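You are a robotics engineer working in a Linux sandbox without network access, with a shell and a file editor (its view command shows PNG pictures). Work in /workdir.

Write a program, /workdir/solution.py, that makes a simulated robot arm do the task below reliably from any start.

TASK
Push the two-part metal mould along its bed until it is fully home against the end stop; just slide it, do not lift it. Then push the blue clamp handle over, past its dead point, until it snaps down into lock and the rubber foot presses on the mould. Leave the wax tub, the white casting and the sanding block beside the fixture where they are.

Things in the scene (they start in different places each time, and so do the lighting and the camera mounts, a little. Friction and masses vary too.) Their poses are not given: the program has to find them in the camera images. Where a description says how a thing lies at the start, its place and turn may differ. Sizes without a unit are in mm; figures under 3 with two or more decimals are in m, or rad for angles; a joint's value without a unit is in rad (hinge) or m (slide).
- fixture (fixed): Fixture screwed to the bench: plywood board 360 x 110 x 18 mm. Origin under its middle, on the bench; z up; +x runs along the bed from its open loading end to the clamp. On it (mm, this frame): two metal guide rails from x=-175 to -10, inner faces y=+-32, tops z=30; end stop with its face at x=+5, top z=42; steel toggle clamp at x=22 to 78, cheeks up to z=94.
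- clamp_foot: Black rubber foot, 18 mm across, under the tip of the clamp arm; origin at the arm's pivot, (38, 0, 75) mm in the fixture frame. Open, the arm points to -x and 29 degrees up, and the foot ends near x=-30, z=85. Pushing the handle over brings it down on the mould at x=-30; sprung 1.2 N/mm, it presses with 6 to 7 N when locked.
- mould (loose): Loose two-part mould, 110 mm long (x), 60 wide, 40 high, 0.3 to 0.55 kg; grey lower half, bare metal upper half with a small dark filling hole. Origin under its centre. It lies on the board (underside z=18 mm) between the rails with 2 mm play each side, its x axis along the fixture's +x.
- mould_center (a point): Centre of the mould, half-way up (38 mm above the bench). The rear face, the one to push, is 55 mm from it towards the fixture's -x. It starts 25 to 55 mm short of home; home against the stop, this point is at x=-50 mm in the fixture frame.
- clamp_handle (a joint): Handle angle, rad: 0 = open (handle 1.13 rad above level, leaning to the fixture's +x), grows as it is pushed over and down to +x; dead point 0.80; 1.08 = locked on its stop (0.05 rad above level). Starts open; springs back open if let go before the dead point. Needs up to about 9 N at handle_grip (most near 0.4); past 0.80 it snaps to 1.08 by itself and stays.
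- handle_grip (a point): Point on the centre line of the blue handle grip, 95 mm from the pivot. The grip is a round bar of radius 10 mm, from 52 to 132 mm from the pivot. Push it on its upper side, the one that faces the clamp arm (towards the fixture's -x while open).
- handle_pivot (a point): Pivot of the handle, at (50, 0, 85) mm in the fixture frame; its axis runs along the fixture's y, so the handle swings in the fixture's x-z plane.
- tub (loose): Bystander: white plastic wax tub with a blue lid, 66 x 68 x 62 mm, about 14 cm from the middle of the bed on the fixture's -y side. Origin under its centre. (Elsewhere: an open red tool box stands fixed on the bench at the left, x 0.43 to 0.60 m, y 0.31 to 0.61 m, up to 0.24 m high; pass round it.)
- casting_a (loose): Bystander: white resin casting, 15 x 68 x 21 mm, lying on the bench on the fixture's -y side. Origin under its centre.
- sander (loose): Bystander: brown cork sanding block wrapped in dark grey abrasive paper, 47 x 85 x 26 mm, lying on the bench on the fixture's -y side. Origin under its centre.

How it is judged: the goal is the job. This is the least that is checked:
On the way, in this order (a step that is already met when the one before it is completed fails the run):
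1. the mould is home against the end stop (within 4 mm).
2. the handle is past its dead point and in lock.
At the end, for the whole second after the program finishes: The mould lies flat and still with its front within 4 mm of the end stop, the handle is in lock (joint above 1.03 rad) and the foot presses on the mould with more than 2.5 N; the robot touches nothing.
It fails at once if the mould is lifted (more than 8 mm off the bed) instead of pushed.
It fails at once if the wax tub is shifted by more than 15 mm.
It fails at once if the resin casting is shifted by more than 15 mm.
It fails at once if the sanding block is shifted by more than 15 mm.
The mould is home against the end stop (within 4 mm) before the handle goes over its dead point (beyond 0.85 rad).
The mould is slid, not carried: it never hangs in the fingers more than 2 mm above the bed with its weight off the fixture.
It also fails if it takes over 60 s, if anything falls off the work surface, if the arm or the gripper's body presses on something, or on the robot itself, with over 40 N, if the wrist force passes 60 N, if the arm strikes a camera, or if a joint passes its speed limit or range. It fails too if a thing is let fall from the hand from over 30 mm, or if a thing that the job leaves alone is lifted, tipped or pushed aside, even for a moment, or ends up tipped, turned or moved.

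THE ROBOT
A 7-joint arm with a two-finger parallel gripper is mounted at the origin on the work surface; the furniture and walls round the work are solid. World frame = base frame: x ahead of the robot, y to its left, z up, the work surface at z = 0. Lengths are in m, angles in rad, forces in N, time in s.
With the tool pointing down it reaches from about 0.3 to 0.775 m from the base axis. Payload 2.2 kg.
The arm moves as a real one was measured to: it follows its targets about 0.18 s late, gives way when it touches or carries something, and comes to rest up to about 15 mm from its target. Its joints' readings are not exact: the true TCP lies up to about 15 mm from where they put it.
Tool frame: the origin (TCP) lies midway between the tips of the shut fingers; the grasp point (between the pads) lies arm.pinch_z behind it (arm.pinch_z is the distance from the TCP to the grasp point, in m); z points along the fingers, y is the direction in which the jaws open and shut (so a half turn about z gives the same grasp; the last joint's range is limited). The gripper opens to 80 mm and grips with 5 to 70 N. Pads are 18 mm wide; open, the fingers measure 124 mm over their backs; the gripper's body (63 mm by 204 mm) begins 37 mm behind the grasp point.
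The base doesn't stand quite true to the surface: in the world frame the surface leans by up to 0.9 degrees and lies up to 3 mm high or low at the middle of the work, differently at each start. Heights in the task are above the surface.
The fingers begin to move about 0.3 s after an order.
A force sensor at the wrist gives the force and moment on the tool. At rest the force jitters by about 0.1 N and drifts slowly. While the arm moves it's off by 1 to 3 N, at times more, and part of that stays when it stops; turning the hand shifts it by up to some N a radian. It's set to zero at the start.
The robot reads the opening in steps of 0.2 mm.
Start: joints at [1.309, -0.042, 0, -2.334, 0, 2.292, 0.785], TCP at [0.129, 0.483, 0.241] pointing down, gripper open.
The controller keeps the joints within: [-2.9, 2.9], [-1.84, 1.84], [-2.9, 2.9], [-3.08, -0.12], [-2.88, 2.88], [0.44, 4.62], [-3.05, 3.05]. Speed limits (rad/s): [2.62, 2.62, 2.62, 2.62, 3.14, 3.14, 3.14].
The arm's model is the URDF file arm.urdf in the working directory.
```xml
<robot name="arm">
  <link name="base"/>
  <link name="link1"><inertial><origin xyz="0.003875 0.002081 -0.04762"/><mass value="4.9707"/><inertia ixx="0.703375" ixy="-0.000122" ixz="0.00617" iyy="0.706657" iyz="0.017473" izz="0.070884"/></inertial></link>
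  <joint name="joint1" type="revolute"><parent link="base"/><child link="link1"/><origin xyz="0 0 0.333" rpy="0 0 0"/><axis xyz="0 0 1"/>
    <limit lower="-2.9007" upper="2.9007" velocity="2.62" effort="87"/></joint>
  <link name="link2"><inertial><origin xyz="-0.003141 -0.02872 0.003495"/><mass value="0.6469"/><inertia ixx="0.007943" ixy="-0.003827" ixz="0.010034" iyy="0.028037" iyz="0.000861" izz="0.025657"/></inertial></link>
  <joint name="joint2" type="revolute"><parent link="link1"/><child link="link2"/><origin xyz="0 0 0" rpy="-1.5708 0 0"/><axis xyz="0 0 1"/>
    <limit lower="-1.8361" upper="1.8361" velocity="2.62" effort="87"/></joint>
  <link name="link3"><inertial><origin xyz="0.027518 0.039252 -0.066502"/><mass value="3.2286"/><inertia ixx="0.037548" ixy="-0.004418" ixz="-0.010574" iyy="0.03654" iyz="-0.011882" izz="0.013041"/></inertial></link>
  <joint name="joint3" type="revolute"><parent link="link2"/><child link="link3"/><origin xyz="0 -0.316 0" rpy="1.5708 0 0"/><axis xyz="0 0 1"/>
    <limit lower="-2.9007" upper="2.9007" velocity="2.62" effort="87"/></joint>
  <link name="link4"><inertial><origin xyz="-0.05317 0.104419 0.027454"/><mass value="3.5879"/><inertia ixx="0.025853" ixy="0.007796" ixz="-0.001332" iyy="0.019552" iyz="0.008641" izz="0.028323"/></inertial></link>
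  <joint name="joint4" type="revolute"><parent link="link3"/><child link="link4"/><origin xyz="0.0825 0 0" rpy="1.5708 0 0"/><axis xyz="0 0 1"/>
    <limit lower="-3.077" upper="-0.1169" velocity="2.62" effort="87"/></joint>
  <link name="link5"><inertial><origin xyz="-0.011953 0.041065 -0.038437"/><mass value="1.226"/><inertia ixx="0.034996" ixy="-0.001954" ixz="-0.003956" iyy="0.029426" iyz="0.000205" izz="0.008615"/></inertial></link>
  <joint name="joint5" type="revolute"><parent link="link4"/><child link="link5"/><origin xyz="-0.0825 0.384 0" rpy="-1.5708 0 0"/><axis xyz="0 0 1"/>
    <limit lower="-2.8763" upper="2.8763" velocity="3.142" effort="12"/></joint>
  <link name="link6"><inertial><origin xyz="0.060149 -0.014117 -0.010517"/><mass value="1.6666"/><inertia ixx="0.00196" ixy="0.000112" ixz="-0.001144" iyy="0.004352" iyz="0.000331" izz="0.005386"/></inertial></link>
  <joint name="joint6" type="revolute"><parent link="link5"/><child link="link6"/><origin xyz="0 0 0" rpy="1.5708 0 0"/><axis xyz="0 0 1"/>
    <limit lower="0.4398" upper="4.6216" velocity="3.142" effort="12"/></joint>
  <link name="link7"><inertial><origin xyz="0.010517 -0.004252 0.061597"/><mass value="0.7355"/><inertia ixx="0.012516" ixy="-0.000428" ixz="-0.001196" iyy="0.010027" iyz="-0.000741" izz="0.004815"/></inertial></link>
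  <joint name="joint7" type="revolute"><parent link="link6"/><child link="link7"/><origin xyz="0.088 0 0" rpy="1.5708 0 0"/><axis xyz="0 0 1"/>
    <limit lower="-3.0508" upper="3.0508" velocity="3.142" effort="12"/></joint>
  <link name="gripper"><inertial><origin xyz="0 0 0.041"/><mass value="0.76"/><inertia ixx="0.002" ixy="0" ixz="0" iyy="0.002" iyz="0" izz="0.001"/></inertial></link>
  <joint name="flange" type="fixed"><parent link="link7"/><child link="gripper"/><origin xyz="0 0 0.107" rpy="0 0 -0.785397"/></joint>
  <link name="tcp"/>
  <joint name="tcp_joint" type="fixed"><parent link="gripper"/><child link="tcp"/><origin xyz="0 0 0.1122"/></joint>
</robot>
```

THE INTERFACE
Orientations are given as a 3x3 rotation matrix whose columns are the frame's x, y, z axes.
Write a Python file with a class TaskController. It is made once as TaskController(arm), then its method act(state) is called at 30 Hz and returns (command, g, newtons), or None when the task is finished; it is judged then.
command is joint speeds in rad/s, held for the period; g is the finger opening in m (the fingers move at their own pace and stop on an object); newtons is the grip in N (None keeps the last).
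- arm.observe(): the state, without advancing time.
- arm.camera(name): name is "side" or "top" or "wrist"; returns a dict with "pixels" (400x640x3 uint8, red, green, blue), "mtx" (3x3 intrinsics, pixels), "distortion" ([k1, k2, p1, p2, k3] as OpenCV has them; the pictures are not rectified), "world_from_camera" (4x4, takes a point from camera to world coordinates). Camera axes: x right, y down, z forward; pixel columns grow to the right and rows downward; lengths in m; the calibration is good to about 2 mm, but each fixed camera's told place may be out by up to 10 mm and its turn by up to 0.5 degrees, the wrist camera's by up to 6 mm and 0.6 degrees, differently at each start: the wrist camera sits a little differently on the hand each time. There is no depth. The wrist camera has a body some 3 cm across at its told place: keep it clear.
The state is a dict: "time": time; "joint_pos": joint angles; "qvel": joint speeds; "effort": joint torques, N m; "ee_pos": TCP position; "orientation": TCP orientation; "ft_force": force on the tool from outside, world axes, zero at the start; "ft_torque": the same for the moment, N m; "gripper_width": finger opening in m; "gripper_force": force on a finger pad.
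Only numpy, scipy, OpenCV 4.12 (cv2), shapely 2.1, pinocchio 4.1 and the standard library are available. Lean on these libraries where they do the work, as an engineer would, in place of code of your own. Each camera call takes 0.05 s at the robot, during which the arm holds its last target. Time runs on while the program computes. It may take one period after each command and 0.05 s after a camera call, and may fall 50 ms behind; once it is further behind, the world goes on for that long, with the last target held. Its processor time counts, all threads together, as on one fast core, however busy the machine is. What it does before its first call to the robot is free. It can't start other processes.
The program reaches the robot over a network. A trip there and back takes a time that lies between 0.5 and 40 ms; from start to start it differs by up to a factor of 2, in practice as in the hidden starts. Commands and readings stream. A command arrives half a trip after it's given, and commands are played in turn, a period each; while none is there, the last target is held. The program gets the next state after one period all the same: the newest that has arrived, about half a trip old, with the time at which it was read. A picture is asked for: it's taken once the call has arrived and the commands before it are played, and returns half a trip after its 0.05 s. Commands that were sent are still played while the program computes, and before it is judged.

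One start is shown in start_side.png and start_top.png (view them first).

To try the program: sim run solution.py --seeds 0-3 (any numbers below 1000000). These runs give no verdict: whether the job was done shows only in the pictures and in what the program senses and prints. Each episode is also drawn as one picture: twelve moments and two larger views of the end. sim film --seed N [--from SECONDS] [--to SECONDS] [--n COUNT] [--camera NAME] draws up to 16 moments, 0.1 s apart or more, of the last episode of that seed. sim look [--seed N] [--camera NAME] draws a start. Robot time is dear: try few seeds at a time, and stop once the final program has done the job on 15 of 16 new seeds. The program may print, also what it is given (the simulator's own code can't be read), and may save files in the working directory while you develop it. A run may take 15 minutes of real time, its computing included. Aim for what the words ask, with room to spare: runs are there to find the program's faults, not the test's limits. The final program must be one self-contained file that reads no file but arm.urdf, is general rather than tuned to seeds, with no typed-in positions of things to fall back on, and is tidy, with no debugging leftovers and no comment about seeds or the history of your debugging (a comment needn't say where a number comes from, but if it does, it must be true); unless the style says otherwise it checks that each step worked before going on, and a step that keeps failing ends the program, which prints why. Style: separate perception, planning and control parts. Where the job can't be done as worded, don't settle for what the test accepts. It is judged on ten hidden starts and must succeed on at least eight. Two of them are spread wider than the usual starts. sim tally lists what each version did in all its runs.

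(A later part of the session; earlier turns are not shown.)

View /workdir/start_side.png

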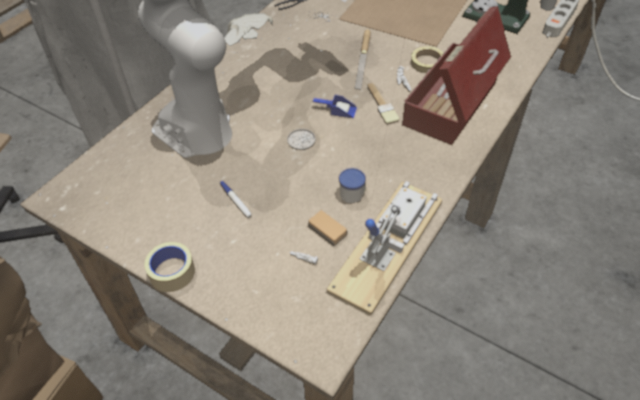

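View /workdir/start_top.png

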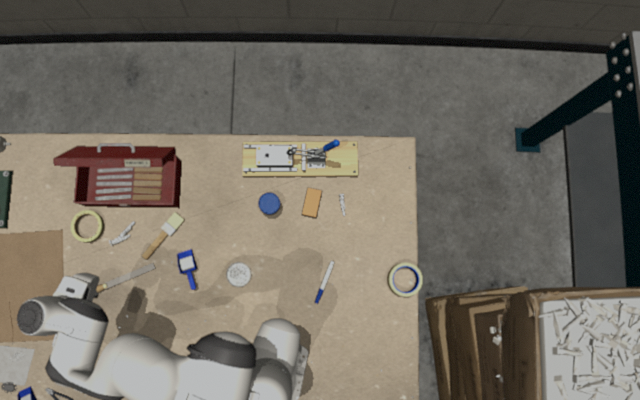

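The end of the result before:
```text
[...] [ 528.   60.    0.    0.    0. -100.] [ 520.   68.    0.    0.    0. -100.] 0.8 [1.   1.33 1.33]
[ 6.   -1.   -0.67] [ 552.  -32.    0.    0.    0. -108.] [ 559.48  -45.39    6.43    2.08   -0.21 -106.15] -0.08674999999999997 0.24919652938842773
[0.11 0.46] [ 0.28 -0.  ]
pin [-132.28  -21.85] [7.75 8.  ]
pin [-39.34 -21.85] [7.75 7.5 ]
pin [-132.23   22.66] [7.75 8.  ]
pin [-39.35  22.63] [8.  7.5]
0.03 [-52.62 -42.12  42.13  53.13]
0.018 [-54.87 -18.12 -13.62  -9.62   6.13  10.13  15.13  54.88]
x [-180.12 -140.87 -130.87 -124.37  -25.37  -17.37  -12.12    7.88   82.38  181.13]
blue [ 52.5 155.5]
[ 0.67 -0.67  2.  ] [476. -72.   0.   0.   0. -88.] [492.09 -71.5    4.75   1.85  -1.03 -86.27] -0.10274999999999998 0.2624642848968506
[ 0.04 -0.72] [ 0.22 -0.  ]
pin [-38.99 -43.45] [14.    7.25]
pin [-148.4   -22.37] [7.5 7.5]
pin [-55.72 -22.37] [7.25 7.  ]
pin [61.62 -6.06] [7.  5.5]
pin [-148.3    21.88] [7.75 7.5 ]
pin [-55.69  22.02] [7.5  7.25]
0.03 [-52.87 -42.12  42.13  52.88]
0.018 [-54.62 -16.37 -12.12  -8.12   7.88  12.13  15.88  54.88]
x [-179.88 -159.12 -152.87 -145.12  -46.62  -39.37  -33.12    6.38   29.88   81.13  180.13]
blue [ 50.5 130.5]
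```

```bash
cd /workdir; sed -i 's/MOULD_PIN_X, MOULD_PIN_Y = .*/MOULD_PIN_X, MOULD_PIN_Y = 0.0464, 0.022/' solution.py
cat > dev/wrap.py <<'E'

import pickle,time as _t
np.set_printoptions(precision=1,suppress=True,linewidth=150)
_B=TaskController
_fh=find_handle
def find_handle(v,F):
    h=_fh(v,F);print('  handle',None if h is None else (round(h[0],2),round(h[1]*1000,1)));return h
class TaskController(_B):
    def __init__(s,arm):
        super().__init__(arm);s.log=[];s.pics=[];s.F=None;s.scenes=[]
        class A:
            def camera(_,n):
                c=arm.camera(n);s.pics.append((n,c,s.servo.state));return c
        s.perception.arm=A()
    def survey(s,f):
        sc,v=yield from super().survey(f);F=s.F=sc.fixture;s.scenes.append(sc)
        print(f"  t={s.servo.state['time']:.1f}",F[:3,3]*1000,np.degrees(pin.rpy.matrixToRpy(F[:3,:3])),'gap %.1f'%s.gap_mm(sc),None if s.perception.mount_error is None else s.perception.mount_error*1000)
        return sc,v
    def act(s,st):
        r=super().act(st)
        s.log.append((st,s.servo.reference_pose,s.F,s.servo.trim))
        if r is None: pickle.dump((s.log,s.pics,[tuple(x) for x in s.scenes]),open(f'data/r_{_t.time_ns()}.pkl','wb'))
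        return r
E
cat > dev/go.sh <<'E'
cat solution.py dev/wrap.py > dev/logged.py; mkdir -p data/old; mv data/r_* data/old 2>/dev/null; sim run dev/logged.py --seeds $1
E
cat > dev/tr.py <<'E'
import pickle,glob,sys,numpy as np
np.set_printoptions(precision=1,suppress=True,linewidth=170)
log,pics,sc=pickle.load(open(sorted(glob.glob('data/r_*'))[int(sys.argv[1])],'rb'))
for st,ref,F,tr in log[::6]:
    if F is None: continue
    I=np.linalg.inv(F);p=(I[:3,:3]@st['ee_pos']+I[:3,3])*1000;r=(I@ref)[:3,3]*1000
    if p[2]<215: print('%.1f'%st['time'],p,'err',p-r,'F',I[:3,:3]@st['ft_force'],'w %.1f'%(st['gripper_width']*1000))
E
bash dev/go.sh 3-3; python dev/tr.py 0
```

```text
seed 3: ran (32.1 s, 1.38 s of it while the program computed)
  peaks (forces smoothed over 0.04 s; joint_speed as a share of its limit): {'wrist_N': 12.1, 'joint_speed': 0.46}
  printed:
      t=6.5 [491.9 -71.8   4.6] [  1.8  -1.2 -86.3] gap 52.0 [ 0.7 -0.7  2. ]
      t=18.5 [492.2 -71.3   5. ] [  2.1  -1.1 -86.3] gap -0.0 [ 0.7 -0.7  2. ]
      handle (np.float64(0.01), np.float64(-0.0))
      t=30.5 [492.2 -71.5   4.8] [  2.   -1.1 -86.3] gap 0.2 [ 0.7 -0.7  2. ]
      handle (np.float64(1.07), np.float64(-0.2))
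    Done: the clamp is locked and the mould is home (gap 0.2 mm).
seed 3 drawn, picture: /workdir/pics/film_11_3.png
1 run
7.8 [-179.    -5.8  211.9] err [ -2.6 -11.3   2.3] F [-1.2 -0.7 -0.5] w 20.3
8.0 [-182.2   -2.9  204.3] err [-5.5 -7.9 10.6] F [-0.1 -0.3 -0.1] w 1.9
8.2 [-179.4    1.9  199.3] err [-1.7 -1.5 54.3] F [ 0.3 -0.4  0.8] w 0.5
8.4 [-179.     7.6  165.4] err [-0.2  5.8 69.3] F [ 0.7 -0.1  1.9] w 0.5
8.6 [-179.8    5.6  107.1] err [-0.7  4.3 26.9] F [-0.   1.1 -1.3] w 0.5
8.8 [-179.5   -1.4   69.3] err [ -0.4  -2.7 -10.6] F [-0.6 -0.9 -1.8] w 0.5
9.0 [-179.6   -0.7   67. ] err [ -0.4  -2.  -13. ] F [ 0.2  0.4 -0.8] w 0.5
9.2 [-179.9    2.7   71.1] err [-0.7  1.4 -8.9] F [-0.   0.2  0.2] w 0.5
9.4 [-179.9    3.7   72.7] err [-0.7  2.4 -7.1] F [-0.  -0.4 -0.1] w 0.5
9.6 [-179.9    3.8   72.9] err [-0.7  2.6 -3.1] F [ 0.2 -0.2  0. ] w 0.5
9.8 [-179.9    4.    73.3] err [-0.4  3.1  6.2] F [-0.  -0.1  0.1] w 0.5
10.0 [-179.6    4.    73.2] err [ 0.1  3.4 15.6] F [ 0.2 -0.1 -0.2] w 0.5
10.2 [-179.3    2.4   68.4] err [ 0.6  2.1 20.4] F [-0.2 -0.1  0. ] w 0.5
10.4 [-179.5    0.3   56.2] err [ 0.5  0.2 15. ] F [-0.5 -0.9 -0.4] w 0.5
10.6 [-179.6   -2.5   43.3] err [ 0.5 -2.5  3.3] F [-0.3 -0.2 -0.6] w 0.5
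10.8 [-179.6   -3.7   37.9] err [ 0.5 -3.7 -2.1] F [ 0.1 -0.2 -0.6] w 0.5
11.0 [-179.6   -3.4   37.9] err [ 0.4 -3.4 -2.1] F [-0.  -0.1 -0.1] w 0.5
11.2 [-179.6   -3.3   38. ] err [ 0.4 -3.3 -2. ] F [ 0.  -0.1 -0.1] w 0.5
11.4 [-179.6   -3.2   38. ] err [-0.4 -3.2 -2. ] F [-0.1 -0.1 -0.1] w 0.5
11.6 [-179.3   -2.5   38.3] err [-5.1 -2.5 -1.7] F [-0.3 -0.4 -0.1] w 0.5
11.8 [-175.9   -1.1   38.6] err [-8.6 -1.1 -1.4] F [-0.  -0.3 -0.4] w 0.5
12.0 [-170.5   -0.1   38.6] err [-10.2  -0.1  -1.4] F [-1.6 -0.1 -1.1] w 0.5
12.2 [-164.5    0.8   38.4] err [-11.2   0.8  -1.6] F [-1.2 -0.2 -1. ] w 0.5
12.4 [-157.     1.8   38.3] err [-10.5   1.8  -1.7] F [-1.7 -1.6 -0.4] w 0.5
12.6 [-149.7    2.5   38.1] err [-10.2   2.6  -1.9] F [-1.6 -1.5 -0.1] w 0.5
12.8 [-142.1    3.3   37.9] err [-9.6  3.3 -2.1] F [-1.6 -1.6  0. ] w 0.5
13.0 [-134.9    3.6   37.5] err [-9.1  3.6 -2.5] F [-2.  -0.8  0.8] w 0.5
13.2 [-127.7    3.4   37.4] err [-5.4  3.4 -2.6] F [-1.5 -0.5 -0.5] w 0.5
13.4 [-121.7    3.    37.4] err [ 0.4  3.  -2.6] F [-3.5 -0.6 -0.9] w 0.5
13.6 [-121.5    1.7   37.8] err [ 0.1  1.7 -2.2] F [-1.2 -0.1 -1.5] w 0.5
13.8 [-121.3    1.2   38.9] err [-1.1  1.2 -1.1] F [-1.  -0.1 -1.2] w 0.5
14.0 [-121.2    0.8   39.5] err [-2.6  0.8 -0.5] F [-2.   0.7 -2.1] w 0.5
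14.2 [-121.2    0.7   39.5] err [-4.1  0.7 -0.5] F [-2.7  0.9 -1.7] w 0.5
14.4 [-121.     0.7   39.4] err [-5.6  0.7 -0.6] F [-4.1  1.3 -1.7] w 0.5
14.6 [-120.9    0.6   39.4] err [-7.1  0.6 -0.6] F [-5.7  1.4 -1.8] w 0.5
14.8 [-120.8    0.6   39.4] err [-8.5  0.6 -0.6] F [-7.7  1.3 -1.7] w 0.5
15.0 [-120.7    0.6   39.4] err [-9.4  0.6 -0.6] F [-10.1   1.5  -1.5] w 0.5
15.2 [-120.6    0.6   39.4] err [-6.6  0.6 -0.6] F [-12.    1.6  -1.6] w 0.5
15.4 [-120.7    0.6   39.4] err [ 1.3  0.6 -0.6] F [-10.8   1.7  -1.5] w 0.5
15.6 [-120.8    0.6   39.4] err [ 5.9  0.6 -0.6] F [-8.2  1.8 -1.5] w 0.5
15.8 [-120.8    0.6   39.4] err [ 6.2  0.6 -0.8] F [-7.5  1.9 -1.5] w 0.5
16.0 [-120.9    0.6   39.4] err [  5.8   0.1 -16.1] F [-6.4  1.5 -1.9] w 0.5
16.2 [-120.7    0.4   44.1] err [  4.9  -1.6 -58.5] F [-4.5  0.7 -4.4] w 0.5
16.4 [-117.3    1.7   77.8] err [  7.2  -2.  -78.4] F [ 0.4 -0.7 -0.7] w 0.5
16.6 [-113.2    3.1  137.7] err [ 10.4  -2.  -61.6] F [0.4 0.7 1. ] w 0.5
16.8 [-114.6   -0.8  189.5] err [  8.8  -6.2 -20.4] F [-0.   0.3  1.1] w 0.5
17.0 [-118.6   -2.4  210.3] err [ 1.8 -7.6 -2. ] F [-0.2 -0.2  1.1] w 0.5
17.2 [-120.2   -2.8  210.5] err [-25.5  -5.8 -22. ] F [-0.7  0.  -0.7] w 0.6
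21.7 [ 64.1   0.9 197.2] err [-2.4  0.9  9.4] F [ 0.  -0.4 -0. ] w 0.5
21.9 [ 66.5   0.4 184.6] err [ 0.   0.5 -3.2] F [ 0.3  0.2 -0.6] w 0.5
22.1 [ 66.    1.2 183.7] err [-0.5  1.2 -4. ] F [-0.2  0.1 -0.4] w 0.5
22.3 [ 65.8   1.6 183.8] err [-0.7  1.6 -4. ] F [-0.1 -0.1 -0.1] w 0.5
22.5 [ 65.7   1.6 183.8] err [-1.   1.7 -3.9] F [-0.  -0.  -0.1] w 0.5
22.7 [ 65.8   1.7 183.8] err [-4.1  1.8 -2.3] F [-0.1  0.   0. ] w 0.5
22.9 [ 68.    1.8 184.1] err [-7.9  1.8  0.8] F [-0.4 -0.2 -0.6] w 0.5
23.1 [ 74.3   1.4 184.5] err [-8.1  1.4  3.8] F [-0.6  0.1 -0.4] w 0.5
23.3 [ 81.   -0.1 184. ] err [-7.9 -0.   5.8] F [-0.6  0.4 -0.4] w 0.5
23.5 [ 84.8  -0.5 182.7] err [-10.3  -0.5   7.4] F [-1.8  0.6 -0.1] w 0.5
23.7 [ 89.3  -0.8 180.3] err [-11.9  -0.8   8.5] F [-1.8  1.7  1.6] w 0.5
23.9 [ 94.4  -1.1 177.5] err [-12.7  -1.1   9.5] F [-3.1  2.9  3.1] w 0.5
24.1 [100.3  -1.2 173.9] err [-12.3  -1.1  10. ] F [-3.7  2.5  3.7] w 0.5
24.3 [107.2  -1.2 169. ] err [-10.7  -1.2   9.8] F [-4.4  1.7  5. ] w 0.5
24.5 [114.   -1.4 163.5] err [-8.8 -1.3  9.1] F [-4.2  0.5  6. ] w 0.5
24.7 [119.7  -1.5 158.1] err [-7.6 -1.4  8.9] F [-4.6  0.6  5.4] w 0.5
24.9 [124.5  -1.6 152.9] err [-7.1 -1.6  9.3] F [-5.4 -0.3  4.9] w 0.5
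25.1 [129.1  -1.8 147.2] err [-6.5 -1.7  9.3] F [-5.9 -0.7  4. ] w 0.5
25.3 [133.5  -2.  141. ] err [-5.5 -1.9  9.1] F [-5.6 -0.6  2.9] w 0.5
25.5 [138.4  -2.2 133.7] err [-3.8 -2.1  8.1] F [-4.   0.3  1.9] w 0.5
25.7 [148.2  -3.2 126.5] err [ 3.4 -3.2  7.3] F [ 0.7  0.3 -0.1] w 0.5
25.9 [154.4  -4.2 118.6] err [ 7.6 -4.1  5.2] F [ 0.5 -0.2 -0.2] w 0.5
26.1 [153.8  -2.8 112.3] err [ 6.4 -2.8  0.8] F [-0.4 -0.2 -0.7] w 0.5
26.3 [153.1  -1.8 109.7] err [ 5.7 -1.7 -1.8] F [-0.2 -0.1 -0.2] w 0.5
26.5 [151.7  -0.5 109.8] err [ 4.3 -0.5 -1.7] F [-0.2  0.1 -0.1] w 0.5
26.7 [149.9   0.4 109.7] err [ 2.5  0.5 -1.8] F [-0.   0.1 -0.2] w 0.5
26.9 [149.7   0.5 109.7] err [ 2.3  0.5 -2.5] F [-0.  -0.  -0.3] w 0.5
27.1 [149.6   0.7 109.8] err [  2.    0.3 -12.4] F [ 0.2 -0.1 -0.4] w 0.5
27.3 [149.5   3.4 112.5] err [  1.5   2.4 -28.3] F [-0.5 -0.6 -1. ] w 0.5
27.5 [150.6   8.7 127.8] err [  2.4   7.2 -23. ] F [-0.1  0.6 -1.2] w 0.5
27.7 [152.1  11.9 147.5] err [ 4.1 10.4 -4.1] F [0.6 0.2 0.5] w 0.5
27.9 [150.7   8.9 154.1] err [14.3  7.6 -7.5] F [ 0.1  0.  -0.2] w 0.5
28.1 [142.1   4.5 157.3] err [ 41.3   3.7 -35.1] F [ 0.9  0.1 -1.4] w 0.5
28.3 [110.6   4.9 179.8] err [ 48.9   4.6 -46.4] F [ 1.  -0.8 -1.2] w 0.5
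```

View /workdir/pics/film_11_3.png

```bash
cd /workdir; sim film --seed 3 --from 9.5 --to 27 --n 12 --camera wrist
```

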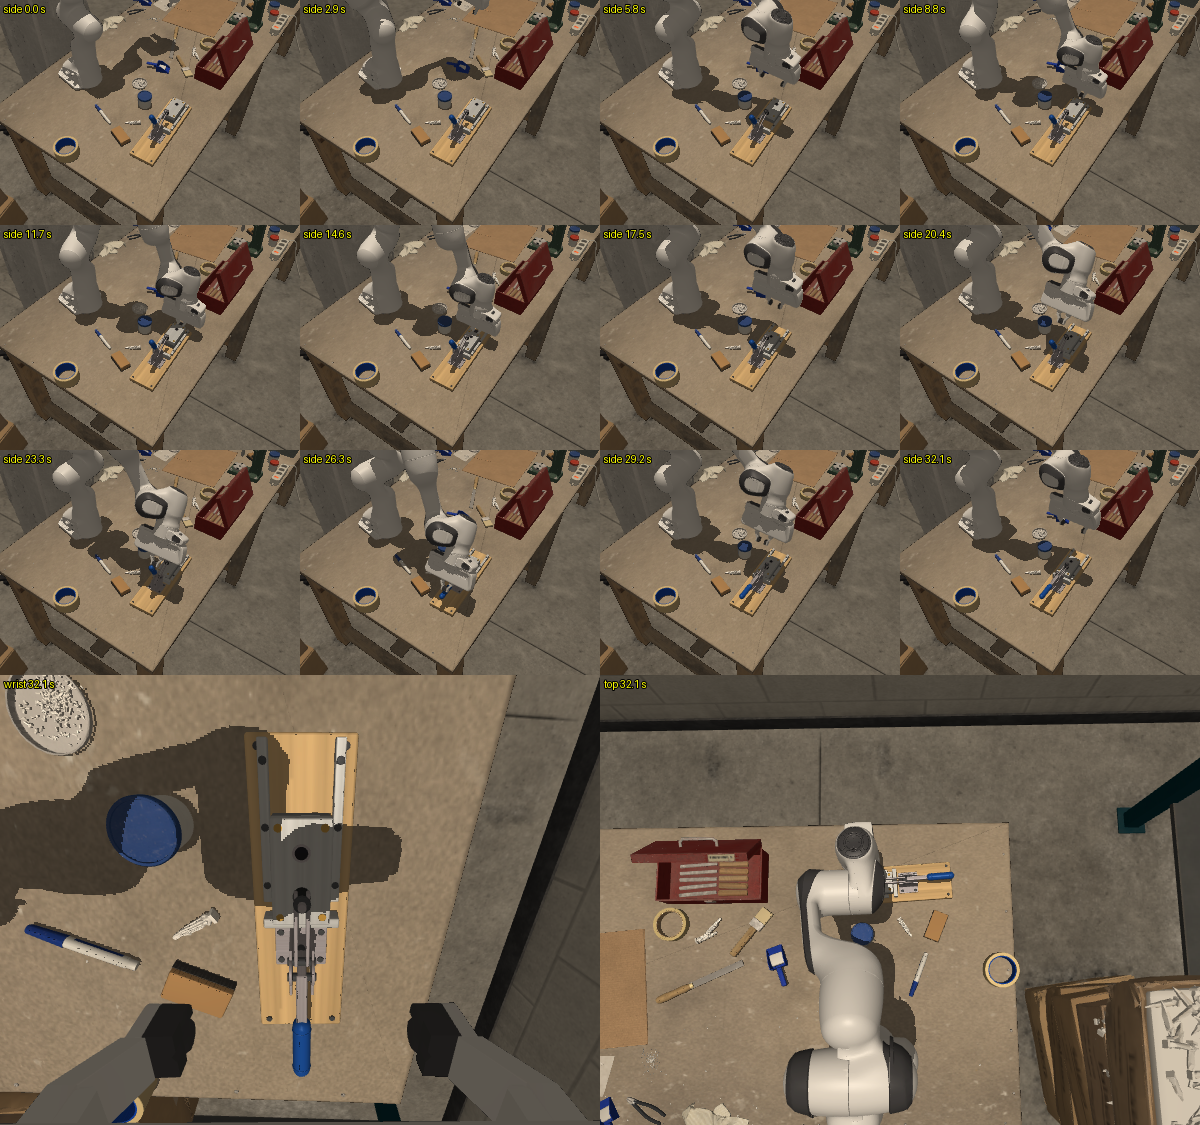

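```text
picture: /workdir/pics/part_0_3.png
```

View /workdir/pics/part_0_3.png

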